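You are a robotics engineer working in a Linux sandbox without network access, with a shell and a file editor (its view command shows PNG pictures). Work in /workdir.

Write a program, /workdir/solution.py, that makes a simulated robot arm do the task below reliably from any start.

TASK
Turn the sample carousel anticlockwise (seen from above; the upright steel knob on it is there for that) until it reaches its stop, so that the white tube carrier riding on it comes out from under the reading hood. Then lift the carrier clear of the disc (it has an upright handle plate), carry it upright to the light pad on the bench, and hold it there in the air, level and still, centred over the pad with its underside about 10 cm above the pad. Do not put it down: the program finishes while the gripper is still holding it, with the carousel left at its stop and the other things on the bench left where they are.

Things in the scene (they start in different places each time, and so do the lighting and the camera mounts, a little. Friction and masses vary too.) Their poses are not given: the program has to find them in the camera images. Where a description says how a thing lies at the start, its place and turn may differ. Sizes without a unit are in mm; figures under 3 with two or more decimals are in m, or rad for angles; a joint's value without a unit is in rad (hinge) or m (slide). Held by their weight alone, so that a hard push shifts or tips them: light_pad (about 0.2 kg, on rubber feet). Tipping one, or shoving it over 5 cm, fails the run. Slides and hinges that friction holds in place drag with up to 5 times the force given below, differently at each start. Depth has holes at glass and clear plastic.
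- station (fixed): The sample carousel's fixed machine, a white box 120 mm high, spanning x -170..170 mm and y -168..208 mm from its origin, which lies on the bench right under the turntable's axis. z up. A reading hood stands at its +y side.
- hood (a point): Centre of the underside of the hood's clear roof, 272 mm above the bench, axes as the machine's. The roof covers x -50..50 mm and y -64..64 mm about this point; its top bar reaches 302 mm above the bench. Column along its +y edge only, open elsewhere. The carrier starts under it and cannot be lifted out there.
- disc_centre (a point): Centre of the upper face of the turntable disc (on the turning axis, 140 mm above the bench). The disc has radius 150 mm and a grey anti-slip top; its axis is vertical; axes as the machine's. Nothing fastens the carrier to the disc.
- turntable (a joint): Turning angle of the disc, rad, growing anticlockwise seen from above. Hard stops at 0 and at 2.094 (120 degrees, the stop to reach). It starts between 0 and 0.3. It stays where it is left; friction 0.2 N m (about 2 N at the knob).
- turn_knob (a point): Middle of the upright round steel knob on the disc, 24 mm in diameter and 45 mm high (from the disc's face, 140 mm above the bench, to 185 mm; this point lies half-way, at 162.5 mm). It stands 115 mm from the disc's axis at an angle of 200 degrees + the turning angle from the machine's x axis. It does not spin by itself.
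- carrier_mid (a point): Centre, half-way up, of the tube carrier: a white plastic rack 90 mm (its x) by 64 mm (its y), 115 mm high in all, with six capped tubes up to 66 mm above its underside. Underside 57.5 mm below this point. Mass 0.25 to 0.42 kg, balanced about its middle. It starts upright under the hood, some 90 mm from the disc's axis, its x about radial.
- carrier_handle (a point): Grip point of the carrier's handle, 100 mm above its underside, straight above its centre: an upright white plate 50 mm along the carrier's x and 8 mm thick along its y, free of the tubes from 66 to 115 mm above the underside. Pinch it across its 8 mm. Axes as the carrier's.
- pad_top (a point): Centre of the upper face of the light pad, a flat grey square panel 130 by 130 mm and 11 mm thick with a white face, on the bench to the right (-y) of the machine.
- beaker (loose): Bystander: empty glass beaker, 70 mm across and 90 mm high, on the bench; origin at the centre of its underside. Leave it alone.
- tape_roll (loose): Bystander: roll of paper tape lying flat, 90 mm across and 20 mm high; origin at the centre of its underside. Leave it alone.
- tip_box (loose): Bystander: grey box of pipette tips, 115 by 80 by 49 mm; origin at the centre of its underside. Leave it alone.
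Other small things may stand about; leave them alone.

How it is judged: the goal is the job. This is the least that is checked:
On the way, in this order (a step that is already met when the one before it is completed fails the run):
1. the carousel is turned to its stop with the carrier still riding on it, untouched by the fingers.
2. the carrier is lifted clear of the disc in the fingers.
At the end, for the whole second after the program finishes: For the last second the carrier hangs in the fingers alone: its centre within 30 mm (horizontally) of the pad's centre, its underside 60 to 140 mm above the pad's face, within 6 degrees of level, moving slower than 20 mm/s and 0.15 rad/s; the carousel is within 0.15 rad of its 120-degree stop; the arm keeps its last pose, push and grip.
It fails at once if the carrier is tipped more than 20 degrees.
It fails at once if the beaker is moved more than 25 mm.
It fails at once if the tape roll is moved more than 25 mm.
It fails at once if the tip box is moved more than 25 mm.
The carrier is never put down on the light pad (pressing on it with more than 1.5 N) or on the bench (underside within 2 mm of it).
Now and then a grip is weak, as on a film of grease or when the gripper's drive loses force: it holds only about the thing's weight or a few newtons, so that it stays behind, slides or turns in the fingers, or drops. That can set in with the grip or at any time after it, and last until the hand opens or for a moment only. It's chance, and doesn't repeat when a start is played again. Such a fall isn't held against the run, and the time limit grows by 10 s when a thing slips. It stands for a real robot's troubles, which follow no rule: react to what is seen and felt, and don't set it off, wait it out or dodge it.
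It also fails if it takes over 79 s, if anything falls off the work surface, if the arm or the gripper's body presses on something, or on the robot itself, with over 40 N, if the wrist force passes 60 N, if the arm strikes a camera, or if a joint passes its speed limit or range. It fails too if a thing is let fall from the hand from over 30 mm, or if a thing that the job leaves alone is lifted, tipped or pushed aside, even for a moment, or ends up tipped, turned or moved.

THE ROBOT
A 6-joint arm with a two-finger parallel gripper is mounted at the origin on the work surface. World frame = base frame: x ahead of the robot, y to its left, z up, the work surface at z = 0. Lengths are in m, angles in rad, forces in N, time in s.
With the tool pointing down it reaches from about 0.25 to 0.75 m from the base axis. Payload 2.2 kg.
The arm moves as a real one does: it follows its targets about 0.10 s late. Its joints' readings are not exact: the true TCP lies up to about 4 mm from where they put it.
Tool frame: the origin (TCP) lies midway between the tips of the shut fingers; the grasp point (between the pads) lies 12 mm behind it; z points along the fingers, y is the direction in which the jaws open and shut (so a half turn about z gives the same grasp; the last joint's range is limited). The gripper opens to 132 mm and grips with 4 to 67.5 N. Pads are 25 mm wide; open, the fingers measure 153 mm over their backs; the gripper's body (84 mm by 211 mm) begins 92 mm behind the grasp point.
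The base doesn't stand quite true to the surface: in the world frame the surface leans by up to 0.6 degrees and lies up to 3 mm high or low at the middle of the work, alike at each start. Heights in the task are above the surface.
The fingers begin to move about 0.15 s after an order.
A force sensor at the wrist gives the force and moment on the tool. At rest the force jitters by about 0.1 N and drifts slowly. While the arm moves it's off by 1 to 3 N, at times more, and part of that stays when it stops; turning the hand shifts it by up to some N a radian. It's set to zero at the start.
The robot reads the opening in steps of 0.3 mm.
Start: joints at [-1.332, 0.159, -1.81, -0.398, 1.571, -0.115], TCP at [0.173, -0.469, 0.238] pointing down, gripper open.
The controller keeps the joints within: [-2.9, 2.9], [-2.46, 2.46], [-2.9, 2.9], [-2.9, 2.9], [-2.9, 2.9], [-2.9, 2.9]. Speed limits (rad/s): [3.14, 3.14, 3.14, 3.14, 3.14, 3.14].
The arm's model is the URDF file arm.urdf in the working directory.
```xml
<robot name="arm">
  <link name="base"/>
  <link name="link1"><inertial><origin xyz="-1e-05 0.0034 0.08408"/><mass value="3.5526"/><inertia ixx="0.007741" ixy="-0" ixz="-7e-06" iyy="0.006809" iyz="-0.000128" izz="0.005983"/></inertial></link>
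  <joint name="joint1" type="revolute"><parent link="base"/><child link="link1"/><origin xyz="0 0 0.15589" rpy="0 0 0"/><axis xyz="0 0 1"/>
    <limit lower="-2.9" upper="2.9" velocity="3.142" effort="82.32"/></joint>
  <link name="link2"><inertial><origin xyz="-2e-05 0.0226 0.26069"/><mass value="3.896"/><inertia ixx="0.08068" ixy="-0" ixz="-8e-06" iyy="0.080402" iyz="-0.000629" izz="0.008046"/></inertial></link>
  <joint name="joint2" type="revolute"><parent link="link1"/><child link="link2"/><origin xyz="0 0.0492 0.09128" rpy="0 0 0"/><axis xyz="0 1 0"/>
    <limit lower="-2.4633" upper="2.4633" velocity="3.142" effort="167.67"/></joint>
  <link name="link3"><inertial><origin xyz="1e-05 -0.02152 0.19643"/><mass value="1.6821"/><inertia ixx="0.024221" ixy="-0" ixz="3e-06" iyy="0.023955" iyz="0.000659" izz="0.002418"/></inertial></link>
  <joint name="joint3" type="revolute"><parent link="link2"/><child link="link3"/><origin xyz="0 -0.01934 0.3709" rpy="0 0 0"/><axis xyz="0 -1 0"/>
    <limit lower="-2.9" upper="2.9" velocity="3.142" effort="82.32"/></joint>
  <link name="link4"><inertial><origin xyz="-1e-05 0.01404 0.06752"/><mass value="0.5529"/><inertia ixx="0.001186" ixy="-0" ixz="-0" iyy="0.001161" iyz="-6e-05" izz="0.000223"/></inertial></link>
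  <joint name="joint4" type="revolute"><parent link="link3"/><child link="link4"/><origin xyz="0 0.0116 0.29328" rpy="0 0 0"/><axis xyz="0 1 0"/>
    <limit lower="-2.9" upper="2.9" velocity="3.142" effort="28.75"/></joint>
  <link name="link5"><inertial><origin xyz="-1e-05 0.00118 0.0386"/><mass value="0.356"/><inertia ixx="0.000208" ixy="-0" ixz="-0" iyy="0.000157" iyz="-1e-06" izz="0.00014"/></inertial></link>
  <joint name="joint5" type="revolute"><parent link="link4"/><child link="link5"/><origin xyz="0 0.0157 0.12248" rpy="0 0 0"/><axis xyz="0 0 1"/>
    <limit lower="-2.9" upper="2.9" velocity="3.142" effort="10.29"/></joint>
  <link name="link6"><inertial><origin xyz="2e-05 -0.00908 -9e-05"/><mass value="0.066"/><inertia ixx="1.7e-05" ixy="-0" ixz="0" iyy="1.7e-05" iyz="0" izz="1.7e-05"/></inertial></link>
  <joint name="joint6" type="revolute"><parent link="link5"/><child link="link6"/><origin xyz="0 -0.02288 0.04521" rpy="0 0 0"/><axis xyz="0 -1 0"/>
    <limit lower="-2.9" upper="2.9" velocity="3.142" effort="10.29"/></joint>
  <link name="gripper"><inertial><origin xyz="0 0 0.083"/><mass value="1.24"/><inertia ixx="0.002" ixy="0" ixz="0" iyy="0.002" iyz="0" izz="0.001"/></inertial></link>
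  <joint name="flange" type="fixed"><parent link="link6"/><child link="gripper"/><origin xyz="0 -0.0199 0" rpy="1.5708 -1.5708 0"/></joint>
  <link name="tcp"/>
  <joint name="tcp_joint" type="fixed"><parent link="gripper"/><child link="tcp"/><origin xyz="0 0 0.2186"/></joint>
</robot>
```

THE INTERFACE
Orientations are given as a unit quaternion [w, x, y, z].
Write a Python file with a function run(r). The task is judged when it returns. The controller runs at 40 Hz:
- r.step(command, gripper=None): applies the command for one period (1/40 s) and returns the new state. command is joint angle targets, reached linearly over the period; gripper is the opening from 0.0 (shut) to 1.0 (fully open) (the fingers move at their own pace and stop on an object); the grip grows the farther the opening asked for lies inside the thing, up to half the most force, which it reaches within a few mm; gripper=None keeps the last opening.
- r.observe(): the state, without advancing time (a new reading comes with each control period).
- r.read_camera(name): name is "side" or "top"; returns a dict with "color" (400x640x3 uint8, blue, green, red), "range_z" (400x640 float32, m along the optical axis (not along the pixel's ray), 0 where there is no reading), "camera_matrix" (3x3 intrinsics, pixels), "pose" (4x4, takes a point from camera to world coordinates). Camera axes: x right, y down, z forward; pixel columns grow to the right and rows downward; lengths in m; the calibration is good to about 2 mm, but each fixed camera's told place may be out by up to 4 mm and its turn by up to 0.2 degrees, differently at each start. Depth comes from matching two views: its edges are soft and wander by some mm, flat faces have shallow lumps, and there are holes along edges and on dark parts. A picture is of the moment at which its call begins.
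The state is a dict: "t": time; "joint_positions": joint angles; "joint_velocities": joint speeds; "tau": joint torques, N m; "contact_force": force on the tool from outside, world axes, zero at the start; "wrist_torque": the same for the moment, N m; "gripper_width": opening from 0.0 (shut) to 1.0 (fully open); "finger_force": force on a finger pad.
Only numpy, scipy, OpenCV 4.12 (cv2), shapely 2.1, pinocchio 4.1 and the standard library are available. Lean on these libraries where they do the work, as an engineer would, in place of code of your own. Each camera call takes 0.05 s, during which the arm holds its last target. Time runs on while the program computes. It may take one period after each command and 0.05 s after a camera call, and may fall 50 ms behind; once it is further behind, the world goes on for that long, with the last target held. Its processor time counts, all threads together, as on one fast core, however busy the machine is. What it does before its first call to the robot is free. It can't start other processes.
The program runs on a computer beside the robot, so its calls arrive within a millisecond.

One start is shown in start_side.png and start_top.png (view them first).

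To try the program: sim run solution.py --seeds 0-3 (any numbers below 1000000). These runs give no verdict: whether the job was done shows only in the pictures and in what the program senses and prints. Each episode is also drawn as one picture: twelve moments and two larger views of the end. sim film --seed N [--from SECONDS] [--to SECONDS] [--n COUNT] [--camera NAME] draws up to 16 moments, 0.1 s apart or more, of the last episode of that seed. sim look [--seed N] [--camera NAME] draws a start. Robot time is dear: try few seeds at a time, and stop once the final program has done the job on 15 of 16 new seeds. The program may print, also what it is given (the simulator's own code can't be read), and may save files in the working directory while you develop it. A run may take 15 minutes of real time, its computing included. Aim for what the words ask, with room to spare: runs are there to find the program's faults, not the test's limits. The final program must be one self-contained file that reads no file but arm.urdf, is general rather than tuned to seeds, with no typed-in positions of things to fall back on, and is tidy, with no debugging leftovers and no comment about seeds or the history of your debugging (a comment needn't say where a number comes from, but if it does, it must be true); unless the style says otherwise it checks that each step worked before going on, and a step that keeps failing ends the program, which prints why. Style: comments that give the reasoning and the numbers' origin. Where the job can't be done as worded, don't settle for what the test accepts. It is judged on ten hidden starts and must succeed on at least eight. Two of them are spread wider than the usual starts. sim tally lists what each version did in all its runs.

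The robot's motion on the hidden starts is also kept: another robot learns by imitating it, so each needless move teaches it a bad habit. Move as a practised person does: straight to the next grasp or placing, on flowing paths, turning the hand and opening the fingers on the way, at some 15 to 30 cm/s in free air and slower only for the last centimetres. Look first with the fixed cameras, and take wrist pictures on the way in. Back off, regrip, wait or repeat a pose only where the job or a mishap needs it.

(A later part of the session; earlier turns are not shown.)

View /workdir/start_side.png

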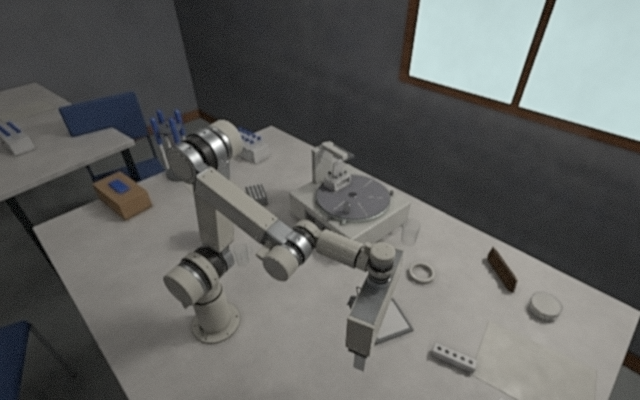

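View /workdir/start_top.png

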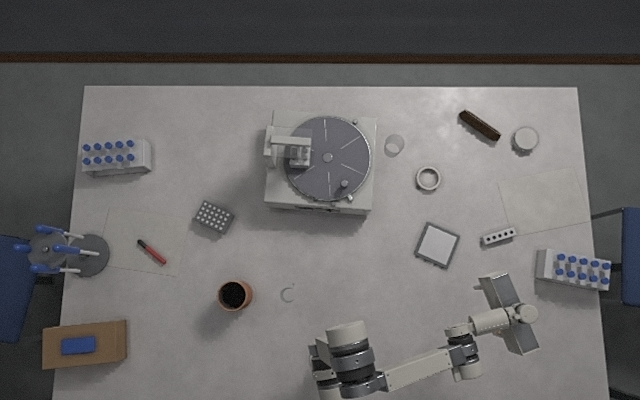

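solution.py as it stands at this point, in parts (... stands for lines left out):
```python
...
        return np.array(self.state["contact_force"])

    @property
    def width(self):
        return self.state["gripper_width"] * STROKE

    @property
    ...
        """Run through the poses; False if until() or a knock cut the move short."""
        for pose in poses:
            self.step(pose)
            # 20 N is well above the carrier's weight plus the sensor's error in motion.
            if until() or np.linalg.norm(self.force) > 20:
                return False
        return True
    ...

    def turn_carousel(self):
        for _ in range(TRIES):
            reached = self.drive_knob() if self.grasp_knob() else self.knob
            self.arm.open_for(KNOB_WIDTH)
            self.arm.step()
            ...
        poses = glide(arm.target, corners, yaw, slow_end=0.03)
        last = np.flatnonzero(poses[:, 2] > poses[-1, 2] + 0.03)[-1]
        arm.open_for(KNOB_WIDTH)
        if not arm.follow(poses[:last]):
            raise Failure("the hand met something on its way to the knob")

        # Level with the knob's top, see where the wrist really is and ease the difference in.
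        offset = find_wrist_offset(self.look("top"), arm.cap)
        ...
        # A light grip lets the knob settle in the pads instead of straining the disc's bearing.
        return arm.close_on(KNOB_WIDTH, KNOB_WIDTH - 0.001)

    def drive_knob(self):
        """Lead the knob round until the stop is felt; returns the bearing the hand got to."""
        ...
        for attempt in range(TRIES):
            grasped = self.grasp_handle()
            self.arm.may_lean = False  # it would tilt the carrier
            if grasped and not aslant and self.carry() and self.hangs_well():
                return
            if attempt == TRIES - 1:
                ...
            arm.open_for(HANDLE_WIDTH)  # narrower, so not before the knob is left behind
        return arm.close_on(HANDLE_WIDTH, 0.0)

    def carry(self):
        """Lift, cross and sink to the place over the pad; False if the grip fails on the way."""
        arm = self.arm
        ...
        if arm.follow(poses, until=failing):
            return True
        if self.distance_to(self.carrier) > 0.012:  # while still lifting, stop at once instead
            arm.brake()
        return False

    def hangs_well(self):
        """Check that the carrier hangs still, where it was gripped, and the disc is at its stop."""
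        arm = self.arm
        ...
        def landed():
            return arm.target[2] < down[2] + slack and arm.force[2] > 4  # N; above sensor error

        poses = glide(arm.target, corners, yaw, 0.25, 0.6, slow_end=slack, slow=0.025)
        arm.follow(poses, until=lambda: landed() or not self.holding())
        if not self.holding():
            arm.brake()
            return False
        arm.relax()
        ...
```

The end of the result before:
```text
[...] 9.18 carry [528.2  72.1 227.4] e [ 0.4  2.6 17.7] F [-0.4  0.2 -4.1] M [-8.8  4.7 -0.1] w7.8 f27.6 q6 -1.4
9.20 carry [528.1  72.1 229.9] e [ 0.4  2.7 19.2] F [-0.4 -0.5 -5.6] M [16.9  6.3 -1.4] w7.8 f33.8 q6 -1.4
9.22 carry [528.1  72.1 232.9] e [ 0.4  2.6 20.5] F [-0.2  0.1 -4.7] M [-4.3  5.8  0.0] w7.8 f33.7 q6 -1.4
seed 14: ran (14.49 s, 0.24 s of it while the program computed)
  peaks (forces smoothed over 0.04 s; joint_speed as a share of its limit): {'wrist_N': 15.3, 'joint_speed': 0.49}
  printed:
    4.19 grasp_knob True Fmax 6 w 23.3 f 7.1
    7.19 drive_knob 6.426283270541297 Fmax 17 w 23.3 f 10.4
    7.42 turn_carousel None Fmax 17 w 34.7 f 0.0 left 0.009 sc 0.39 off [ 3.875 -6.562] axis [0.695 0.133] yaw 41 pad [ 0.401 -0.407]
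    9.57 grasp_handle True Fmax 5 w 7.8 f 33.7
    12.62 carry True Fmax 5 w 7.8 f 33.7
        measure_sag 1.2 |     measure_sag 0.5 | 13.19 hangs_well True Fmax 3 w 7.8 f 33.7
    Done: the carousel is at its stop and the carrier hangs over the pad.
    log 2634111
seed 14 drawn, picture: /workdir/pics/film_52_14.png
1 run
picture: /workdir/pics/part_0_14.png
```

View /workdir/pics/part_0_14.png

```bash
cd /workdir; sim film --seed 14 --from 5.5 --to 9.5 --n 6 --camera top | tee o.txt; cp $(awk '/picture/{print $2}' o.txt) pics/y.png
```

View /workdir/pics/y.png

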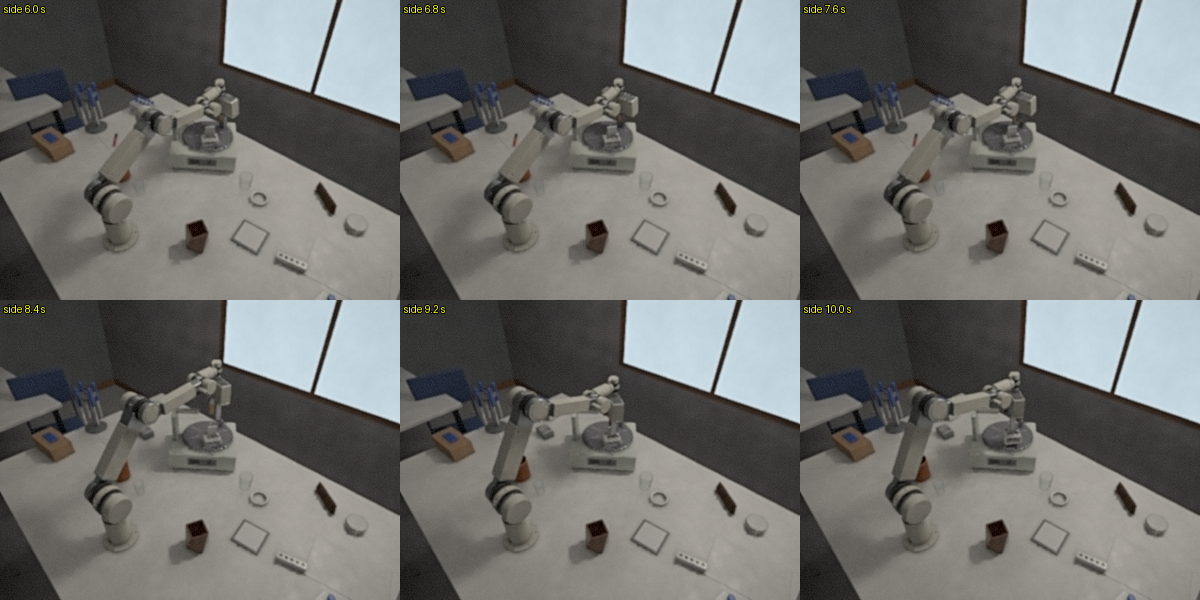

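```text
picture: /workdir/pics/part_1_14.png
```

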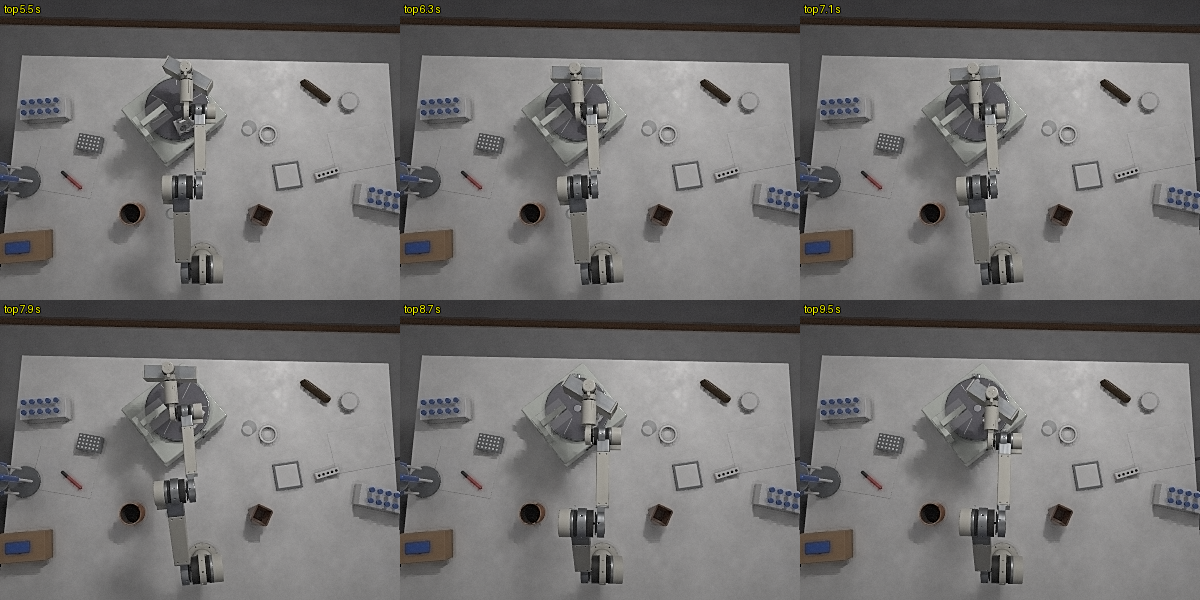

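```bash
cd /workdir; python3 - <<'E'
s=open('solution.py').read()
i=s.index("    def carry(self)");j=s.index("    def hangs_well")
s=s[:i]+'''    def path_to_pad(self):
        """Hand poses that lift the carrier, take it across and lower it to its place."""
        arm, distance = self.arm, self.distance_to(self.pad)
        level = CARRY_HEIGHT
        if self.carrier[2] < BOX_TOP or distance < 0.12:  # off the machine a flat arch will do
            level = PAD_TOP + HOVER + min(distance / 2, 0.05)
        up = self.overhead(level + HANDLE_TIPS)
        goal = self.point(self.pad, PAD_TOP + HOVER + HANDLE_TIPS)
        # Beyond 0.34 m from the axis the carrier is past the box's corners and may slope down.
        slope = np.clip(np.linalg.norm(self.pad - self.axis) - 0.34, 0, distance / 5)
        crest = np.r_[goal[:2] + slope * heading(bearing(up - goal)), up[2]]
        # Any heading will do over the pad, so the hand turns only if its last joint must.
        yaw = np.clip(arm.target[3], *arm.yaw_range(self.pad) + [0.15, -0.15])
        return glide(arm.target, [up, crest, goal], yaw, **LOADED, slow_start=0.008, slow_end=0.0)

    def carry(self):
        """Take the carrier to its place over the pad; False if the grip fails on the way."""
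        arm = self.arm
        grips = [arm.grip]

        def failing():
            grips.append(arm.grip)
            return not self.holding() or max(grips[-3:]) < FIRM_GRIP  # more than a blip

        for _ in range(TRIES):
            if arm.follow(self.path_to_pad(), until=failing):
                return True
            if self.distance_to(self.carrier) < 0.012:
                return False  # still lifting: stop at once, while it has next to no way to fall
            arm.brake()
            if arm.knocked or not (self.holding() and arm.grip > FIRM_GRIP):
                return False
            print("The carrier slid for a moment and holds again; going on.")
        return False

'''+s[j:]
def rep(a,b):
    global s
    assert s.count(a)==1,(a,s.count(a));s=s.replace(a,b)
rep("yaw, 0.25, 0.6, slow_end=slack","yaw, **LOADED, slow_end=slack")
rep("TRIES = 4 ","LOADED = dict(speed=0.25, accel=0.6)  # m/s, m/s2: a little gentler with the carrier in hand\nTRIES = 4 ")
rep('''            # 20 N is well above the carrier's weight plus the sensor's error in motion.
            if until() or np.linalg.norm(self.force) > 20:''','''            if until() or self.knocked:''')
rep('''    @property
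    def width(''','''    @property
    def knocked(self):
        """20 N is well above the carrier's weight plus the sensor's error in motion."""
        return np.linalg.norm(self.force) > 20

    @property
    def width(''')
rep('''            arm.brake()
            if arm.knocked or not (''','''            if arm.knocked:
                arm.relax()
                return False
            arm.brake()
            if not (''')
rep('''        if not arm.follow(poses[:last]):
''','''        if not arm.follow(poses[:last]):
            arm.relax()
''')
open('solution.py','w').write(s)
E
cat > inj.py <<'E'
_st={}
def inject(s,g):
    j=s.job;a=j.arm;t=a.state['t'];k='%d'%(abs(s.pics[0][3]['pose'][0,3])*1e7)
    mode={l.split()[1]:int(l.split()[0]) for l in KEYS.strip().split('\n')}[k]
    c=s.tag=='carry'
    trig,val,dur={
     16:(c and j.distance_to(j.carrier)>.02,.012,.3),
     17:(c and j.distance_to(j.pad)<.2,.012,.3),
     18:(s.tag=='hangs_well',.012,.3),
     19:(s.tag=='drive_knob' and sum(x['tag']=='drive_knob' for x in s.log)>30,.045,.4),
     20:(c and j.distance_to(j.pad)<.2,.0072,99),
     21:(c,.0079,99),
     22:(c and j.distance_to(j.pad)<.1,.0072,.12),
     23:(c and j.distance_to(j.pad)<.16,.012,.3)}[mode]
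    if trig and 't' not in _st: _st['t']=t;print('INJECT',t)
    if 't' in _st and g>.25: _st['done']=1
    if 't' in _st and t<_st['t']+dur and 'done' not in _st: return val/.132
    return g
E
(cat solution.py devtail.py; echo "KEYS='''"; cat keys.txt; echo "'''"; cat inj.py) > devinj.py; sim run devinj.py --seeds 16-23 | cut -c1-170
```

```text
seed 16: ran (14.44 s, 1.64 s of it while the program computed)
  peaks (forces smoothed over 0.04 s; joint_speed as a share of its limit): {'wrist_N': 17.37, 'joint_speed': 0.46}
  printed:
    3.73 grasp_knob True Fmax 9 w 23.3 f 7.0
    6.13 drive_knob 5.773219160569634 Fmax 19 w 23.3 f 10.2
    6.36 turn_carousel None Fmax 19 w 34.7 f 0.0 left 0.011 sc 0.46 off [3.366 2.287] axis [ 0.648 -0.017] yaw 8 pad [ 0.422 -0.266]
    8.48 grasp_handle True Fmax 3 w 7.8 f 33.7
    8.48 path_to_pad [[ 0.572 -0.062  0.222 -2.761]
     [ 0.572 -0.062  0.223 -2.761]
     [ 0.572 -0.062  0.224 -2.761]
     [ 0.572 -0.062  0.225 -2.761]
     [ 0.572 -0.062  0.226 -2.761]
     [ 0.572 -0.062  0.228 -2.761]
     [ 0.572 -0.062  0.23  -2.761]
     [ 0.572 -0.062  0.232 -2.761]
     [ 0.572 -0.062  0.234 -2.761]
     [ 0.572 -0.062  0.237 -2.761]
     [ 0.572 -0.062  0.24  -2.761]
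     [ 0.572 -0.062  0.244 -2.761]
     [ 0.572 -0.062  0.248 -2.761]
     [ 0.572 -0.062  0.252 -2.761]
     [ 0.572 -0.062  0.256 -2.761]
     [ 0.572 -0.063  0.26  -2.761]
     [ 0.571 -0.063  0.264 -2.761]
     [ 0.571 -0.064  0.268 -2.761]
     [ 0.57  -0.064  0.271 -2.761]
     [ 0.569 -0.066  0.274 -2.761]
     [ 0.568 -0.067  0.276 -2.761]
     [ 0.567 -0.069  0.279 -2.761]
     [ 0.566 -0.07   0.281 -2.761]
     [ 0.564 -0.073  0.283 -2.761]
     [ 0.563 -0.075  0.285 -2.761]
     [ 0.56  -0.078  0.287 -2.761]
     [ 0.558 -0.081  0.288 -2.761]
     [ 0.556 -0.085  0.29  -2.761]
     [ 0.553 -0.089  0.291 -2.761]
     [ 0.55  -0.093  0.291 -2.761]
     [ 0.546 -0.098  0.292 -2.761]
     [ 0.543 -0.103  0.292 -2.761]
     [ 0.539 -0.108  0.292 -2.761]
     [ 0.535 -0.113  0.292 -2.761]
     [ 0.532 -0.118  0.292 -2.761]
     [ 0.528 -0.123  0.292 -2.761]
     [ 0.524 -0.128  0.292 -2.761]
     [ 0.521 -0.133  0.292 -2.761]
     [ 0.517 -0.138  0.292 -2.761]
     [ 0.513 -0.143  0.292 -2.761]
     [ 0.51  -0.148  0.292 -2.761]
     [ 0.506 -0.153  0.292 -2.761]
     [ 0.502 -0.158  0.292 -2.761]
     [ 0.499 -0.163  0.292 -2.761]
     [ 0.495 -0.168  0.292 -2.761]
     [ 0.491 -0.173  0.292 -2.761]
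     [ 0.488 -0.178  0.292 -2.761]
     [ 0.484 -0.183  0.292 -2.761]
     [ 0.48  -0.188  0.292 -2.761]
     [ 0.477 -0.193  0.292 -2.761]
     [ 0.473 -0.198  0.292 -2.761]
     [ 0.469 -0.203  0.292 -2.761]
     [ 0.466 -0.208  0.292 -2.761]
     [ 0.462 -0.213  0.292 -2.761]
     [ 0.458 -0.218  0.292 -2.761]
     [ 0.455 -0.223  0.292 -2.761]
     [ 0.452 -0.228  0.292 -2.761]
     [ 0.449 -0.232  0.291 -2.761]
     [ 0.446 -0.236  0.29  -2.761]
     [ 0.443 -0.239  0.289 -2.761]
     [ 0.441 -0.243  0.288 -2.761]
     [ 0.438 -0.246  0.286 -2.761]
     [ 0.436 -0.248  0.285 -2.761]
     [ 0.435 -0.251  0.282 -2.761]
     [ 0.433 -0.253  0.28  -2.761]
     [ 0.432 -0.255  0.277 -2.761]
     [ 0.43  -0.257  0.275 -2.761]
     [ 0.429 -0.259  0.271 -2.761]
     [ 0.428 -0.26   0.268 -2.761]
     [ 0.427 -0.261  0.264 -2.761]
     [ 0.426 -0.262  0.26  -2.761]
     [ 0.426 -0.263  0.255 -2.761]
     [ 0.425 -0.264  0.25  -2.761]
     [ 0.425 -0.264  0.245 -2.761]
     [ 0.425 -0.264  0.239 -2.761]
     [ 0.425 -0.264  0.233 -2.761]
     [ 0.425 -0.264  0.228 -2.761]
     [ 0.425 -0.264  0.223 -2.761]
     [ 0.425 -0.264  0.218 -2.761]
     [ 0.425 -0.264  0.214 -2.761]
     [ 0.425 -0.264  0.21  -2.761]
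     [ 0.425 -0.264  0.206 -2.761]
     [ 0.425 -0.264  0.203 -2.761]
     [ 0.425 -0.264  0.2   -2.761]
     [ 0.425 -0.264  0.198 -2.761]
     [ 0.425 -0.264  0.196 -2.761]
     [ 0.425 -0.264  0.194 -2.761]
     [ 0.425 -0.264  0.193 -2.761]
     [ 0.425 -0.264  0.193 -2.761]
     [ 0.425 -0.264  0.192 -2.761]
     [ 0.425 -0.264  0.191 -2.761]] Fmax 0 w 7.8 f 33.7
    INJECT 9.2333
    9.71 carry False Fmax 6 w 10.1 f 0.0
    The grip is poor; standing the carrier on the disc to take it afresh.
    10.01 set_down False Fmax 2 w 0.6 f 0.0
    The carrier is not in the fingers; looking for it.
    Stopped: the carrier fell and no longer stands upright.
    log 2443336
seed 17: ran (25.78 s, 1.58 s of it while the program computed)
  peaks (forces smoothed over 0.04 s; joint_speed as a share of its limit): {'wrist_N': 13.15, 'joint_speed': 0.5}
  printed:
    4.04 grasp_knob True Fmax 4 w 23.5 f 5.8
    6.49 drive_knob 5.813481383957134 Fmax 12 w 23.3 f 10.3
    6.72 turn_carousel None Fmax 14 w 34.7 f 0.0 left 0.012 sc 0.53 off [ 5.479 -6.437] axis [0.551 0.168] yaw 10 pad [ 0.336 -0.244]
    8.82 grasp_handle True Fmax 4 w 7.8 f 33.7
    8.82 path_to_pad [[ 0.485  0.111  0.224 -2.459]
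     [ 0.485  0.111  0.224 -2.459]
     [ 0.485  0.111  0.225 -2.459]
     [ 0.485  0.111  0.226 -2.459]
     [ 0.485  0.111  0.228 -2.459]
     [ 0.485  0.111  0.229 -2.459]
     [ 0.485  0.111  0.231 -2.459]
     [ 0.485  0.111  0.233 -2.459]
     [ 0.485  0.111  0.236 -2.459]
     [ 0.485  0.111  0.239 -2.459]
     [ 0.485  0.111  0.242 -2.459]
     [ 0.485  0.111  0.245 -2.459]
     [ 0.485  0.111  0.249 -2.459]
     [ 0.485  0.111  0.254 -2.459]
     [ 0.485  0.111  0.258 -2.459]
     [ 0.484  0.111  0.262 -2.459]
     [ 0.484  0.11   0.266 -2.459]
     [ 0.484  0.109  0.269 -2.459]
     [ 0.484  0.108  0.272 -2.459]
     [ 0.483  0.107  0.275 -2.459]
     [ 0.482  0.105  0.278 -2.459]
     [ 0.482  0.103  0.28  -2.459]
     [ 0.481  0.101  0.283 -2.459]
     [ 0.48   0.099  0.285 -2.459]
     [ 0.478  0.096  0.287 -2.459]
     [ 0.477  0.092  0.288 -2.459]
     [ 0.476  0.088  0.29  -2.459]
     [ 0.474  0.084  0.291 -2.459]
     [ 0.472  0.08   0.292 -2.459]
     [ 0.47   0.075  0.293 -2.459]
     [ 0.468  0.069  0.293 -2.459]
     [ 0.466  0.064  0.293 -2.459]
     [ 0.464  0.058  0.293 -2.459]
     [ 0.461  0.052  0.293 -2.459]
     [ 0.459  0.046  0.293 -2.459]
     [ 0.457  0.041  0.293 -2.459]
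     [ 0.454  0.035  0.293 -2.459]
     [ 0.452  0.029  0.293 -2.459]
     [ 0.45   0.023  0.293 -2.459]
     [ 0.447  0.017  0.293 -2.459]
     [ 0.445  0.012  0.293 -2.459]
     [ 0.443  0.006  0.293 -2.459]
     [ 0.441  0.     0.293 -2.459]
     [ 0.438 -0.006  0.293 -2.459]
     [ 0.436 -0.012  0.293 -2.459]
     [ 0.434 -0.017  0.293 -2.459]
     [ 0.431 -0.023  0.293 -2.459]
     [ 0.429 -0.029  0.293 -2.459]
     [ 0.427 -0.035  0.293 -2.459]
     [ 0.424 -0.041  0.293 -2.459]
     [ 0.422 -0.046  0.293 -2.459]
     [ 0.42  -0.052  0.293 -2.459]
     [ 0.418 -0.058  0.293 -2.459]
     [ 0.415 -0.064  0.293 -2.459]
     [ 0.413 -0.069  0.293 -2.459]
     [ 0.411 -0.075  0.293 -2.459]
     [ 0.408 -0.081  0.293 -2.459]
     [ 0.406 -0.087  0.293 -2.459]
     [ 0.404 -0.093  0.293 -2.459]
     [ 0.401 -0.098  0.293 -2.459]
     [ 0.399 -0.104  0.293 -2.459]
     [ 0.397 -0.11   0.293 -2.459]
     [ 0.394 -0.116  0.293 -2.459]
     [ 0.392 -0.122  0.293 -2.459]
     [ 0.39  -0.127  0.293 -2.459]
     [ 0.388 -0.133  0.293 -2.459]
     [ 0.385 -0.139  0.293 -2.459]
     [ 0.383 -0.145  0.292 -2.459]
     [ 0.381 -0.15   0.291 -2.459]
     [ 0.379 -0.156  0.29  -2.459]
     [ 0.376 -0.161  0.288 -2.459]
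     [ 0.374 -0.166  0.286 -2.459]
     [ 0.372 -0.171  0.284 -2.459]
     [ 0.37  -0.176  0.281 -2.459]
     [ 0.369 -0.181  0.278 -2.459]
     [ 0.367 -0.185  0.275 -2.459]
     [ 0.365 -0.19   0.272 -2.459]
     [ 0.363 -0.194  0.267 -2.459]
     [ 0.362 -0.198  0.263 -2.459]
     [ 0.36  -0.202  0.258 -2.459]
     [ 0.359 -0.206  0.254 -2.459]
     [ 0.357 -0.209  0.249 -2.459]
     [ 0.356 -0.213  0.244 -2.459]
     [ 0.355 -0.216  0.239 -2.459]
     [ 0.353 -0.22   0.234 -2.459]
     [ 0.352 -0.223  0.229 -2.459]
     [ 0.351 -0.226  0.224 -2.459]
     [ 0.349 -0.229  0.22  -2.459]
     [ 0.348 -0.232  0.216 -2.459]
     [ 0.347 -0.235  0.212 -2.459]
     [ 0.346 -0.237  0.209 -2.459]
     [ 0.345 -0.24   0.206 -2.459]
     [ 0.345 -0.242  0.203 -2.459]
     [ 0.344 -0.243  0.2   -2.459]
     [ 0.343 -0.245  0.198 -2.459]
     [ 0.343 -0.246  0.196 -2.459]
     [ 0.342 -0.247  0.195 -2.459]
     [ 0.342 -0.248  0.193 -2.459]
     [ 0.342 -0.249  0.193 -2.459]
     [ 0.341 -0.249  0.192 -2.459]
     [ 0.341 -0.25   0.191 -2.459]
     [ 0.341 -0.25   0.191 -2.459]] Fmax 0 w 7.8 f 33.7
    INJECT 10.2917
    10.77 carry False Fmax 6 w 12.1 f 0.0
    The grip is poor; standing the carrier on the disc to take it afresh.
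    11.09 set_down False Fmax 1 w 0.6 f 0.0
    The carrier is not in the fingers; looking for it.
        find_fallen_carrier (array([ 0.399, -0.123,  0.   , -0.638]), True) | 12.77 search (array([ 0.399, -0.123,  0.   , -0.638]), True) Fmax 2 w 44.0 f 0.0
    16.76 grasp_handle True Fmax 3 w 7.3 f 33.6
    The grip is poor; standing the carrier on the disc to take it afresh.
    20.63 set_down True Fmax 6 w 7.3 f 33.6
    21.36 grasp_handle True Fmax 3 w 7.3 f 33.7
    21.36 path_to_pad [[ 0.485  0.111  0.224 -2.459]
     [ 0.485  0.111  0.224 -2.459]
     [ 0.485  0.111  0.225 -2.459]
     [ 0.485  0.111  0.226 -2.459]
     [ 0.485  0.111  0.228 -2.459]
     [ 0.485  0.111  0.229 -2.459]
     [ 0.485  0.111  0.231 -2.459]
     [ 0.485  0.111  0.233 -2.459]
     [ 0.485  0.111  0.236 -2.459]
     [ 0.485  0.111  0.239 -2.459]
     [ 0.485  0.111  0.242 -2.459]
     [ 0.485  0.111  0.245 -2.459]
     [ 0.485  0.111  0.249 -2.459]
     [ 0.485  0.111  0.254 -2.459]
     [ 0.485  0.111  0.258 -2.459]
     [ 0.485  0.111  0.262 -2.459]
     [ 0.485  0.11   0.266 -2.459]
     [ 0.485  0.11   0.269 -2.459]
     [ 0.484  0.108  0.273 -2.459]
     [ 0.484  0.107  0.275 -2.459]
     [ 0.483  0.105  0.278 -2.459]
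     [ 0.482  0.104  0.281 -2.459]
     [ 0.481  0.101  0.283 -2.459]
     [ 0.48   0.099  0.285 -2.459]
     [ 0.479  0.096  0.287 -2.459]
     [ 0.478  0.092  0.288 -2.459]
     [ 0.476  0.089  0.29  -2.459]
     [ 0.475  0.084  0.291 -2.459]
     [ 0.473  0.08   0.292 -2.459]
     [ 0.471  0.075  0.293 -2.459]
     [ 0.469  0.07   0.293 -2.459]
     [ 0.466  0.064  0.293 -2.459]
     [ 0.464  0.058  0.293 -2.459]
     [ 0.462  0.052  0.293 -2.459]
     [ 0.459  0.046  0.293 -2.459]
     [ 0.457  0.041  0.293 -2.459]
     [ 0.455  0.035  0.293 -2.459]
     [ 0.452  0.029  0.293 -2.459]
     [ 0.45   0.023  0.293 -2.459]
     [ 0.448  0.018  0.293 -2.459]
     [ 0.446  0.012  0.293 -2.459]
     [ 0.443  0.006  0.293 -2.459]
     [ 0.441  0.     0.293 -2.459]
     [ 0.439 -0.006  0.293 -2.459]
     [ 0.436 -0.011  0.293 -2.459]
     [ 0.434 -0.017  0.293 -2.459]
     [ 0.432 -0.023  0.293 -2.459]
     [ 0.429 -0.029  0.293 -2.459]
     [ 0.427 -0.035  0.293 -2.459]
     [ 0.425 -0.04   0.293 -2.459]
     [ 0.422 -0.046  0.293 -2.459]
     [ 0.42  -0.052  0.293 -2.459]
     [ 0.418 -0.058  0.293 -2.459]
     [ 0.416 -0.064  0.293 -2.459]
     [ 0.413 -0.069  0.293 -2.459]
     [ 0.411 -0.075  0.293 -2.459]
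     [ 0.409 -0.081  0.293 -2.459]
     [ 0.406 -0.087  0.293 -2.459]
     [ 0.404 -0.093  0.293 -2.459]
     [ 0.402 -0.098  0.293 -2.459]
     [ 0.399 -0.104  0.293 -2.459]
     [ 0.397 -0.11   0.293 -2.459]
     [ 0.395 -0.116  0.293 -2.459]
     [ 0.392 -0.122  0.293 -2.459]
     [ 0.39  -0.127  0.293 -2.459]
     [ 0.388 -0.133  0.293 -2.459]
     [ 0.385 -0.139  0.293 -2.459]
     [ 0.383 -0.145  0.292 -2.459]
     [ 0.381 -0.15   0.291 -2.459]
     [ 0.379 -0.156  0.29  -2.459]
     [ 0.377 -0.161  0.288 -2.459]
     [ 0.375 -0.166  0.286 -2.459]
     [ 0.373 -0.171  0.284 -2.459]
     [ 0.371 -0.176  0.281 -2.459]
     [ 0.369 -0.181  0.278 -2.459]
     [ 0.367 -0.185  0.275 -2.459]
     [ 0.365 -0.19   0.272 -2.459]
     [ 0.363 -0.194  0.268 -2.459]
     [ 0.362 -0.198  0.263 -2.459]
     [ 0.36  -0.202  0.259 -2.459]
     [ 0.359 -0.206  0.254 -2.459]
     [ 0.357 -0.209  0.249 -2.459]
     [ 0.356 -0.213  0.244 -2.459]
     [ 0.355 -0.216  0.239 -2.459]
     [ 0.353 -0.22   0.234 -2.459]
     [ 0.352 -0.223  0.229 -2.459]
     [ 0.351 -0.226  0.224 -2.459]
     [ 0.349 -0.229  0.22  -2.459]
     [ 0.348 -0.232  0.216 -2.459]
     [ 0.347 -0.235  0.212 -2.459]
     [ 0.346 -0.237  0.209 -2.459]
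     [ 0.345 -0.24   0.206 -2.459]
     [ 0.345 -0.242  0.203 -2.459]
     [ 0.344 -0.243  0.2   -2.459]
     [ 0.343 -0.245  0.198 -2.459]
     [ 0.343 -0.246  0.196 -2.459]
     [ 0.342 -0.247  0.195 -2.459]
     [ 0.342 -0.248  0.193 -2.459]
     [ 0.342 -0.249  0.193 -2.459]
     [ 0.341 -0.249  0.192 -2.459]
     [ 0.341 -0.25   0.191 -2.459]
     [ 0.341 -0.25   0.191 -2.459]] Fmax 0 w 7.3 f 33.7
    23.91 carry True Fmax 6 w 7.3 f 33.6
        measure_sag -3.4 |     measure_sag -3.1 | 24.48 hangs_well True Fmax 4 w 7.3 f 33.6
    Done: the carousel is at its stop and the carrier hangs over the pad.
    log 2711340
seed 18: ran (22.97 s, 3.02 s of it while the program computed)
  peaks (forces smoothed over 0.04 s; joint_speed as a share of its limit): {'wrist_N': 55.4, 'joint_speed': 0.48}
  printed:
    3.88 grasp_knob True Fmax 6 w 23.3 f 6.9
    5.97 drive_knob 5.597825946223268 Fmax 14 w 23.3 f 9.8
    6.20 turn_carousel None Fmax 18 w 34.7 f 0.0 left 0.028 sc 0.69 off [ 1.375 -3.312] axis [0.582 0.075] yaw -0 pad [ 0.418 -0.249]
    8.35 grasp_handle True Fmax 2 w 7.8 f 33.8
    8.35 path_to_pad [[ 0.494  0.057  0.223 -2.912]
     [ 0.494  0.057  0.224 -2.912]
     [ 0.494  0.057  0.225 -2.912]
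     [ 0.494  0.057  0.226 -2.912]
     [ 0.494  0.057  0.227 -2.912]
     [ 0.494  0.057  0.229 -2.912]
     [ 0.494  0.057  0.231 -2.912]
     [ 0.494  0.057  0.233 -2.912]
     [ 0.494  0.057  0.236 -2.912]
     [ 0.494  0.057  0.239 -2.912]
     [ 0.494  0.057  0.242 -2.912]
     [ 0.494  0.057  0.246 -2.912]
     [ 0.494  0.057  0.25  -2.912]
     [ 0.494  0.057  0.254 -2.912]
     [ 0.494  0.057  0.258 -2.912]
     [ 0.494  0.056  0.262 -2.912]
     [ 0.494  0.056  0.266 -2.912]
     [ 0.494  0.055  0.269 -2.912]
     [ 0.493  0.054  0.273 -2.912]
     [ 0.493  0.052  0.275 -2.912]
     [ 0.493  0.05   0.278 -2.912]
     [ 0.492  0.048  0.28  -2.912]
     [ 0.491  0.046  0.283 -2.912]
     [ 0.491  0.043  0.285 -2.912]
     [ 0.49   0.04   0.286 -2.912]
     [ 0.489  0.037  0.288 -2.912]
     [ 0.488  0.033  0.289 -2.912]
     [ 0.487  0.028  0.291 -2.912]
     [ 0.486  0.023  0.292 -2.912]
     [ 0.485  0.018  0.292 -2.912]
     [ 0.483  0.013  0.293 -2.912]
     [ 0.482  0.007  0.293 -2.912]
     [ 0.481  0.001  0.293 -2.912]
     [ 0.479 -0.005  0.293 -2.912]
     [ 0.478 -0.011  0.293 -2.912]
     [ 0.476 -0.017  0.293 -2.912]
     [ 0.475 -0.023  0.293 -2.912]
     [ 0.473 -0.03   0.293 -2.912]
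     [ 0.472 -0.036  0.293 -2.912]
     [ 0.47  -0.042  0.293 -2.912]
     [ 0.469 -0.048  0.293 -2.912]
     [ 0.467 -0.054  0.293 -2.912]
     [ 0.466 -0.06   0.293 -2.912]
     [ 0.465 -0.066  0.293 -2.912]
     [ 0.463 -0.072  0.293 -2.912]
     [ 0.462 -0.078  0.293 -2.912]
     [ 0.46  -0.084  0.293 -2.912]
     [ 0.459 -0.09   0.293 -2.912]
     [ 0.457 -0.096  0.293 -2.912]
     [ 0.456 -0.102  0.293 -2.912]
     [ 0.454 -0.108  0.293 -2.912]
     [ 0.453 -0.114  0.293 -2.912]
     [ 0.451 -0.12   0.293 -2.912]
     [ 0.45  -0.126  0.293 -2.912]
     [ 0.449 -0.132  0.293 -2.912]
     [ 0.447 -0.138  0.293 -2.912]
     [ 0.446 -0.144  0.293 -2.912]
< truncated lines 395-915 >
...0.089  0.224  0.191]
     [ 0.552  0.089  0.225  0.191]
     [ 0.552  0.089  0.225  0.191]
     [ 0.552  0.089  0.226  0.191]
     [ 0.552  0.089  0.228  0.191]
     [ 0.552  0.089  0.23   0.191]
     [ 0.552  0.089  0.231  0.191]
     [ 0.552  0.089  0.234  0.191]
     [ 0.552  0.089  0.236  0.191]
     [ 0.552  0.089  0.239  0.191]
     [ 0.552  0.089  0.242  0.191]
     [ 0.552  0.089  0.246  0.191]
     [ 0.552  0.089  0.25   0.191]
     [ 0.552  0.089  0.254  0.191]
     [ 0.552  0.089  0.259  0.191]
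     [ 0.552  0.088  0.263  0.191]
     [ 0.552  0.088  0.266  0.191]
     [ 0.552  0.087  0.27   0.191]
     [ 0.552  0.086  0.273  0.191]
     [ 0.552  0.084  0.276  0.191]
     [ 0.552  0.082  0.278  0.191]
     [ 0.552  0.08   0.281  0.191]
     [ 0.551  0.078  0.283  0.191]
     [ 0.551  0.075  0.285  0.191]
     [ 0.551  0.072  0.287  0.191]
     [ 0.551  0.068  0.289  0.191]
     [ 0.551  0.064  0.29   0.191]
     [ 0.55   0.06   0.291  0.191]
     [ 0.55   0.055  0.292  0.191]
     [ 0.55   0.049  0.293  0.191]
     [ 0.549  0.044  0.293  0.191]
     [ 0.549  0.038  0.293  0.191]
     [ 0.549  0.031  0.293  0.191]
     [ 0.548  0.025  0.293  0.191]
     [ 0.548  0.019  0.293  0.191]
     [ 0.548  0.013  0.293  0.191]
     [ 0.547  0.007  0.293  0.191]
     [ 0.547  0.     0.293  0.191]
     [ 0.547 -0.006  0.293  0.191]
     [ 0.546 -0.012  0.293  0.191]
     [ 0.546 -0.018  0.293  0.191]
     [ 0.545 -0.025  0.293  0.191]
     [ 0.545 -0.031  0.293  0.191]
     [ 0.545 -0.037  0.293  0.191]
     [ 0.544 -0.043  0.293  0.191]
     [ 0.544 -0.049  0.293  0.191]
     [ 0.544 -0.056  0.293  0.191]
     [ 0.543 -0.062  0.293  0.191]
     [ 0.543 -0.068  0.293  0.191]
     [ 0.543 -0.074  0.293  0.191]
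     [ 0.542 -0.08   0.293  0.191]
     [ 0.542 -0.087  0.293  0.191]
     [ 0.542 -0.093  0.293  0.191]
     [ 0.541 -0.099  0.293  0.191]
     [ 0.541 -0.105  0.293  0.191]
     [ 0.54  -0.112  0.293  0.191]
     [ 0.54  -0.118  0.293  0.191]
     [ 0.54  -0.124  0.293  0.191]
     [ 0.539 -0.13   0.293  0.191]
     [ 0.539 -0.136  0.293  0.191]
     [ 0.539 -0.143  0.293  0.191]
     [ 0.538 -0.149  0.293  0.191]
     [ 0.538 -0.155  0.293  0.191]
     [ 0.538 -0.161  0.293  0.191]
     [ 0.537 -0.168  0.293  0.191]
     [ 0.537 -0.174  0.293  0.191]
     [ 0.536 -0.18   0.293  0.191]
     [ 0.536 -0.186  0.293  0.191]
     [ 0.536 -0.192  0.293  0.191]
     [ 0.535 -0.197  0.292  0.191]
     [ 0.535 -0.202  0.292  0.191]
     [ 0.535 -0.206  0.29   0.191]
     [ 0.535 -0.21   0.289  0.191]
     [ 0.534 -0.214  0.287  0.191]
     [ 0.534 -0.217  0.285  0.191]
     [ 0.534 -0.221  0.283  0.191]
     [ 0.534 -0.223  0.281  0.191]
     [ 0.534 -0.226  0.278  0.191]
     [ 0.534 -0.228  0.275  0.191]
     [ 0.533 -0.231  0.272  0.191]
     [ 0.533 -0.232  0.268  0.191]
     [ 0.533 -0.234  0.264  0.191]
     [ 0.533 -0.235  0.26   0.191]
     [ 0.533 -0.236  0.255  0.191]
     [ 0.533 -0.237  0.25   0.191]
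     [ 0.533 -0.238  0.244  0.191]
     [ 0.533 -0.238  0.238  0.191]
     [ 0.533 -0.238  0.232  0.191]
     [ 0.533 -0.238  0.227  0.191]
     [ 0.533 -0.239  0.222  0.191]
     [ 0.533 -0.239  0.217  0.191]
     [ 0.533 -0.239  0.213  0.191]
     [ 0.533 -0.239  0.209  0.191]
     [ 0.533 -0.239  0.205  0.191]
     [ 0.533 -0.24   0.202  0.191]
     [ 0.533 -0.24   0.199  0.191]
     [ 0.533 -0.24   0.197  0.191]
     [ 0.533 -0.24   0.195  0.191]
     [ 0.533 -0.24   0.193  0.191]
     [ 0.533 -0.24   0.192  0.191]
     [ 0.533 -0.24   0.192  0.191]
     [ 0.533 -0.24   0.191  0.191]
     [ 0.533 -0.24   0.19   0.191]] Fmax 0 w 7.8 f 33.7
    12.93 carry True Fmax 5 w 7.8 f 33.7
        measure_sag 1.3 |     measure_sag 3.2 | 13.51 hangs_well True Fmax 4 w 7.8 f 33.7
    Done: the carousel is at its stop and the carrier hangs over the pad.
    log 2638751
seed 22: ran (13.23 s, 0.26 s of it while the program computed)
  peaks (forces smoothed over 0.04 s; joint_speed as a share of its limit): {'wrist_N': 14.03, 'joint_speed': 0.5}
  printed:
    3.78 grasp_knob True Fmax 7 w 23.3 f 7.1
    6.26 drive_knob 5.715651777692355 Fmax 13 w 23.3 f 10.4
    6.48 turn_carousel None Fmax 15 w 34.7 f 0.0 left 0.005 sc 0.67 off [ 0.795 -2.066] axis [0.578 0.069] yaw 4 pad [ 0.37 -0.21]
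    8.63 grasp_handle True Fmax 3 w 7.8 f 33.7
    8.63 path_to_pad [[ 0.493  0.034  0.223 -2.838]
     [ 0.493  0.034  0.224 -2.838]
     [ 0.493  0.034  0.224 -2.838]
     [ 0.493  0.034  0.225 -2.838]
     [ 0.493  0.034  0.227 -2.838]
     [ 0.493  0.034  0.229 -2.838]
     [ 0.493  0.034  0.231 -2.838]
     [ 0.493  0.034  0.233 -2.838]
     [ 0.493  0.034  0.236 -2.838]
     [ 0.493  0.034  0.239 -2.838]
     [ 0.493  0.034  0.242 -2.838]
     [ 0.493  0.034  0.246 -2.838]
     [ 0.493  0.034  0.25  -2.838]
     [ 0.493  0.034  0.255 -2.838]
     [ 0.493  0.034  0.259 -2.838]
     [ 0.492  0.033  0.263 -2.838]
     [ 0.492  0.033  0.267 -2.838]
     [ 0.492  0.032  0.27  -2.838]
     [ 0.491  0.031  0.273 -2.838]
     [ 0.49   0.029  0.276 -2.838]
     [ 0.49   0.028  0.278 -2.838]
     [ 0.489  0.026  0.281 -2.838]
     [ 0.487  0.023  0.283 -2.838]
     [ 0.486  0.021  0.285 -2.838]
     [ 0.485  0.018  0.287 -2.838]
     [ 0.483  0.014  0.288 -2.838]
     [ 0.481  0.011  0.29  -2.838]
     [ 0.479  0.006  0.291 -2.838]
     [ 0.477  0.002  0.291 -2.838]
     [ 0.474 -0.003  0.292 -2.838]
     [ 0.472 -0.009  0.292 -2.838]
     [ 0.469 -0.014  0.292 -2.838]
     [ 0.466 -0.02   0.292 -2.838]
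     [ 0.463 -0.025  0.292 -2.838]
     [ 0.461 -0.031  0.292 -2.838]
     [ 0.458 -0.036  0.292 -2.838]
     [ 0.455 -0.042  0.292 -2.838]
     [ 0.452 -0.048  0.292 -2.838]
     [ 0.45  -0.053  0.292 -2.838]
     [ 0.447 -0.059  0.292 -2.838]
     [ 0.444 -0.064  0.292 -2.838]
     [ 0.441 -0.07   0.292 -2.838]
     [ 0.438 -0.075  0.292 -2.838]
     [ 0.436 -0.081  0.292 -2.838]
     [ 0.433 -0.087  0.292 -2.838]
     [ 0.43  -0.092  0.292 -2.838]
     [ 0.427 -0.098  0.292 -2.838]
     [ 0.425 -0.103  0.292 -2.838]
     [ 0.422 -0.109  0.292 -2.838]
     [ 0.419 -0.115  0.292 -2.838]
     [ 0.416 -0.12   0.292 -2.838]
     [ 0.414 -0.126  0.292 -2.838]
     [ 0.411 -0.131  0.292 -2.838]
     [ 0.408 -0.137  0.292 -2.838]
     [ 0.405 -0.142  0.292 -2.838]
     [ 0.402 -0.148  0.292 -2.838]
     [ 0.4   -0.154  0.292 -2.838]
     [ 0.397 -0.159  0.292 -2.838]
     [ 0.394 -0.164  0.292 -2.838]
     [ 0.392 -0.169  0.292 -2.838]
     [ 0.39  -0.173  0.291 -2.838]
     [ 0.388 -0.178  0.29  -2.838]
     [ 0.386 -0.181  0.289 -2.838]
     [ 0.384 -0.185  0.287 -2.838]
     [ 0.383 -0.188  0.285 -2.838]
     [ 0.381 -0.191  0.283 -2.838]
     [ 0.38  -0.194  0.28  -2.838]
     [ 0.379 -0.196  0.278 -2.838]
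     [ 0.377 -0.199  0.275 -2.838]
     [ 0.376 -0.201  0.272 -2.838]
     [ 0.375 -0.202  0.268 -2.838]
     [ 0.375 -0.204  0.264 -2.838]
     [ 0.374 -0.205  0.26  -2.838]
     [ 0.373 -0.207  0.255 -2.838]
     [ 0.373 -0.208  0.25  -2.838]
     [ 0.373 -0.208  0.244 -2.838]
     [ 0.372 -0.209  0.238 -2.838]
     [ 0.372 -0.209  0.233 -2.838]
     [ 0.372 -0.209  0.227 -2.838]
     [ 0.372 -0.21   0.222 -2.838]
     [ 0.372 -0.21   0.218 -2.838]
     [ 0.371 -0.21   0.213 -2.838]
     [ 0.371 -0.211  0.209 -2.838]
     [ 0.371 -0.211  0.206 -2.838]
     [ 0.371 -0.211  0.203 -2.838]
     [ 0.371 -0.211  0.2   -2.838]
     [ 0.371 -0.212  0.198 -2.838]
     [ 0.371 -0.212  0.195 -2.838]
     [ 0.371 -0.212  0.194 -2.838]
     [ 0.371 -0.212  0.193 -2.838]
     [ 0.371 -0.212  0.192 -2.838]
     [ 0.371 -0.212  0.191 -2.838]
     [ 0.371 -0.212  0.191 -2.838]] Fmax 0 w 7.8 f 33.7
    INJECT 10.0333
    The carrier slid for a moment and holds again; going on.
    10.53 path_to_pad [[ 0.37  -0.21   0.277 -2.838]
     [ 0.37  -0.21   0.277 -2.838]
     [ 0.37  -0.211  0.276 -2.838]
     [ 0.37  -0.211  0.275 -2.838]
     [ 0.37  -0.211  0.274 -2.838]
     [ 0.37  -0.211  0.272 -2.838]
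     [ 0.37  -0.211  0.27  -2.838]
     [ 0.37  -0.211  0.269 -2.838]
     [ 0.37  -0.211  0.266 -2.838]
     [ 0.37  -0.211  0.264 -2.838]
     [ 0.37  -0.211  0.261 -2.838]
     [ 0.37  -0.211  0.258 -2.838]
     [ 0.37  -0.211  0.255 -2.838]
     [ 0.37  -0.211  0.251 -2.838]
     [ 0.37  -0.211  0.246 -2.838]
     [ 0.37  -0.211  0.242 -2.838]
     [ 0.37  -0.211  0.237 -2.838]
     [ 0.37  -0.212  0.231 -2.838]
     [ 0.37  -0.212  0.226 -2.838]
     [ 0.37  -0.212  0.221 -2.838]
     [ 0.371 -0.212  0.217 -2.838]
     [ 0.371 -0.212  0.213 -2.838]
     [ 0.371 -0.212  0.209 -2.838]
     [ 0.371 -0.212  0.205 -2.838]
     [ 0.371 -0.212  0.202 -2.838]
     [ 0.371 -0.212  0.2   -2.838]
     [ 0.371 -0.212  0.197 -2.838]
     [ 0.371 -0.212  0.195 -2.838]
     [ 0.371 -0.212  0.194 -2.838]
     [ 0.371 -0.212  0.192 -2.838]
     [ 0.371 -0.212  0.192 -2.838]
     [ 0.371 -0.212  0.191 -2.838]
     [ 0.371 -0.212  0.191 -2.838]] Fmax 0 w 7.8 f 33.7
    11.36 carry True Fmax 5 w 7.8 f 33.7
        measure_sag -0.8 |     measure_sag -0.2 | 11.93 hangs_well True Fmax 4 w 7.8 f 33.7
    Done: the carousel is at its stop and the carrier hangs over the pad.
    log 2378311
seed 23: ran (18.76 s, 1.33 s of it while the program computed)
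  peaks (forces smoothed over 0.04 s; joint_speed as a share of its limit): {'wrist_N': 23.58, 'joint_speed': 0.48}
  printed:
    4.19 grasp_knob True Fmax 7 w 23.3 f 7.0
    6.72 drive_knob 5.8394564607512 Fmax 23 w 23.3 f 11.2
    6.94 turn_carousel None Fmax 23 w 34.7 f 0.0 left 0.003 sc 0.73 off [0.625 2.128] axis [0.653 0.172] yaw 11 pad [ 0.461 -0.396]
    9.07 grasp_handle True Fmax 3 w 7.8 f 33.7
    9.07 path_to_pad [[ 0.576  0.137  0.224 -2.615]
     [ 0.576  0.137  0.225 -2.615]
     [ 0.576  0.137  0.226 -2.615]
     [ 0.576  0.137  0.226 -2.615]
     [ 0.576  0.137  0.228 -2.615]
     [ 0.576  0.137  0.229 -2.615]
     [ 0.576  0.137  0.231 -2.615]
     [ 0.576  0.137  0.234 -2.615]
     [ 0.576  0.137  0.236 -2.615]
     [ 0.576  0.137  0.239 -2.615]
     [ 0.576  0.137  0.243 -2.615]
     [ 0.576  0.137  0.246 -2.615]
     [ 0.576  0.137  0.251 -2.615]
     [ 0.576  0.137  0.255 -2.615]
     [ 0.576  0.137  0.259 -2.615]
     [ 0.576  0.137  0.263 -2.615]
     [ 0.575  0.136  0.267 -2.615]
     [ 0.575  0.135  0.27  -2.615]
     [ 0.575  0.134  0.274 -2.615]
     [ 0.575  0.133  0.276 -2.615]
     [ 0.574  0.131  0.279 -2.615]
     [ 0.574  0.129  0.281 -2.615]
     [ 0.573  0.126  0.284 -2.615]
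     [ 0.573  0.123  0.286 -2.615]
     [ 0.572  0.12   0.287 -2.615]
     [ 0.571  0.116  0.289 -2.615]
     [ 0.57   0.112  0.29  -2.615]
     [ 0.569  0.108  0.291 -2.615]
     [ 0.568  0.103  0.292 -2.615]
     [ 0.567  0.098  0.293 -2.615]
     [ 0.566  0.092  0.293 -2.615]
     [ 0.565  0.086  0.293 -2.615]
     [ 0.563  0.08   0.293 -2.615]
     [ 0.562  0.074  0.293 -2.615]
     [ 0.561  0.068  0.293 -2.615]
     [ 0.559  0.061  0.293 -2.615]
     [ 0.558  0.055  0.293 -2.615]
     [ 0.557  0.049  0.293 -2.615]
     [ 0.556  0.043  0.293 -2.615]
     [ 0.554  0.037  0.293 -2.615]
     [ 0.553  0.031  0.293 -2.615]
     [ 0.552  0.025  0.293 -2.615]
     [ 0.55   0.019  0.293 -2.615]
     [ 0.549  0.013  0.293 -2.615]
     [ 0.548  0.007  0.293 -2.615]
     [ 0.546  0.001  0.293 -2.615]
     [ 0.545 -0.006  0.293 -2.615]
     [ 0.544 -0.012  0.293 -2.615]
     [ 0.543 -0.018  0.293 -2.615]
     [ 0.541 -0.024  0.293 -2.615]
     [ 0.54  -0.03   0.293 -2.615]
     [ 0.539 -0.036  0.293 -2.615]
     [ 0.537 -0.042  0.293 -2.615]
     [ 0.536 -0.048  0.293 -2.615]
     [ 0.535 -0.054  0.293 -2.615]
     [ 0.533 -0.06   0.293 -2.615]
     [ 0.532 -0.066  0.293 -2.615]
     [ 0.531 -0.073  0.293 -2.615]
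     [ 0.529 -0.079  0.293 -2.615]
     [ 0.528 -0.085  0.293 -2.615]
     [ 0.527 -0.091  0.293 -2.615]
     [ 0.526 -0.097  0.293 -2.615]
     [ 0.524 -0.103  0.293 -2.615]
     [ 0.523 -0.109  0.293 -2.615]
     [ 0.522 -0.115  0.293 -2.615]
     [ 0.52  -0.121  0.293 -2.615]
     [ 0.519 -0.127  0.293 -2.615]
     [ 0.518 -0.133  0.293 -2.615]
     [ 0.516 -0.139  0.293 -2.615]
     [ 0.515 -0.146  0.293 -2.615]
     [ 0.514 -0.152  0.293 -2.615]
     [ 0.513 -0.158  0.293 -2.615]
     [ 0.511 -0.164  0.293 -2.615]
     [ 0.51  -0.17   0.293 -2.615]
     [ 0.509 -0.176  0.293 -2.615]
     [ 0.507 -0.182  0.293 -2.615]
     [ 0.506 -0.188  0.293 -2.615]
     [ 0.505 -0.194  0.293 -2.615]
     [ 0.503 -0.2    0.293 -2.615]
     [ 0.502 -0.206  0.293 -2.615]
     [ 0.501 -0.213  0.293 -2.615]
     [ 0.499 -0.219  0.293 -2.615]
     [ 0.498 -0.225  0.293 -2.615]
     [ 0.497 -0.231  0.293 -2.615]
     [ 0.496 -0.237  0.293 -2.615]
     [ 0.494 -0.243  0.293 -2.615]
     [ 0.493 -0.249  0.293 -2.615]
     [ 0.492 -0.255  0.292 -2.615]
     [ 0.49  -0.261  0.291 -2.615]
     [ 0.489 -0.267  0.29  -2.615]
     [ 0.488 -0.273  0.288 -2.615]
     [ 0.487 -0.279  0.287 -2.615]
     [ 0.485 -0.285  0.284 -2.615]
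     [ 0.484 -0.29   0.282 -2.615]
     [ 0.483 -0.296  0.279 -2.615]
     [ 0.482 -0.301  0.276 -2.615]
     [ 0.481 -0.306  0.273 -2.615]
     [ 0.48  -0.311  0.269 -2.615]
     [ 0.479 -0.316  0.265 -2.615]
     [ 0.478 -0.32   0.261 -2.615]
     [ 0.477 -0.325  0.257 -2.615]
     [ 0.476 -0.329  0.253 -2.615]
     [ 0.475 -0.334  0.248 -2.615]
     [ 0.474 -0.338  0.244 -2.615]
     [ 0.473 -0.342  0.24  -2.615]
     [ 0.472 -0.347  0.235 -2.615]
     [ 0.471 -0.351  0.231 -2.615]
     [ 0.47  -0.356  0.227 -2.615]
     [ 0.469 -0.36   0.223 -2.615]
     [ 0.468 -0.364  0.219 -2.615]
     [ 0.468 -0.368  0.215 -2.615]
     [ 0.467 -0.371  0.211 -2.615]
     [ 0.466 -0.375  0.208 -2.615]
     [ 0.465 -0.378  0.205 -2.615]
     [ 0.465 -0.381  0.203 -2.615]
     [ 0.464 -0.383  0.2   -2.615]
     [ 0.464 -0.385  0.198 -2.615]
     [ 0.463 -0.387  0.196 -2.615]
     [ 0.463 -0.389  0.194 -2.615]
     [ 0.463 -0.39   0.193 -2.615]
     [ 0.462 -0.392  0.192 -2.615]
     [ 0.462 -0.392  0.191 -2.615]
     [ 0.462 -0.393  0.191 -2.615]
     [ 0.462 -0.393  0.19  -2.615]
     [ 0.462 -0.394  0.19  -2.615]] Fmax 0 w 7.8 f 33.7
    INJECT 11.2917
    11.77 carry False Fmax 5 w 12.1 f 0.0
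    The grip is poor; standing the carrier on the disc to take it afresh.
    12.09 set_down False Fmax 1 w 0.6 f 0.0
    The carrier is not in the fingers; looking for it.
        find_fallen_carrier (array([ 0.371, -0.2  ,  0.   , -0.848]), True) | 14.04 search (array([ 0.371, -0.2  ,  0.   , -0.848]), True) Fmax 2 w 44.0 f 0.0
    17.43 grasp_handle False Fmax 26 w 44.0 f 12.8
    The carrier is not in the fingers; looking for it.
    Stopped: the hand met something while moving aside.
    log 2549783
seed 16 drawn, picture: /workdir/pics/film_60_16.png
seed 17 drawn, picture: /workdir/pics/film_60_17.png
seed 18 drawn, picture: /workdir/pics/film_60_18.png
seed 19 drawn, picture: /workdir/pics/film_60_19.png
seed 20 drawn, picture: /workdir/pics/film_60_20.png
seed 21 drawn, picture: /workdir/pics/film_60_21.png
seed 22 drawn, picture: /workdir/pics/film_60_22.png
seed 23 drawn, picture: /workdir/pics/film_60_23.png
8 run
```

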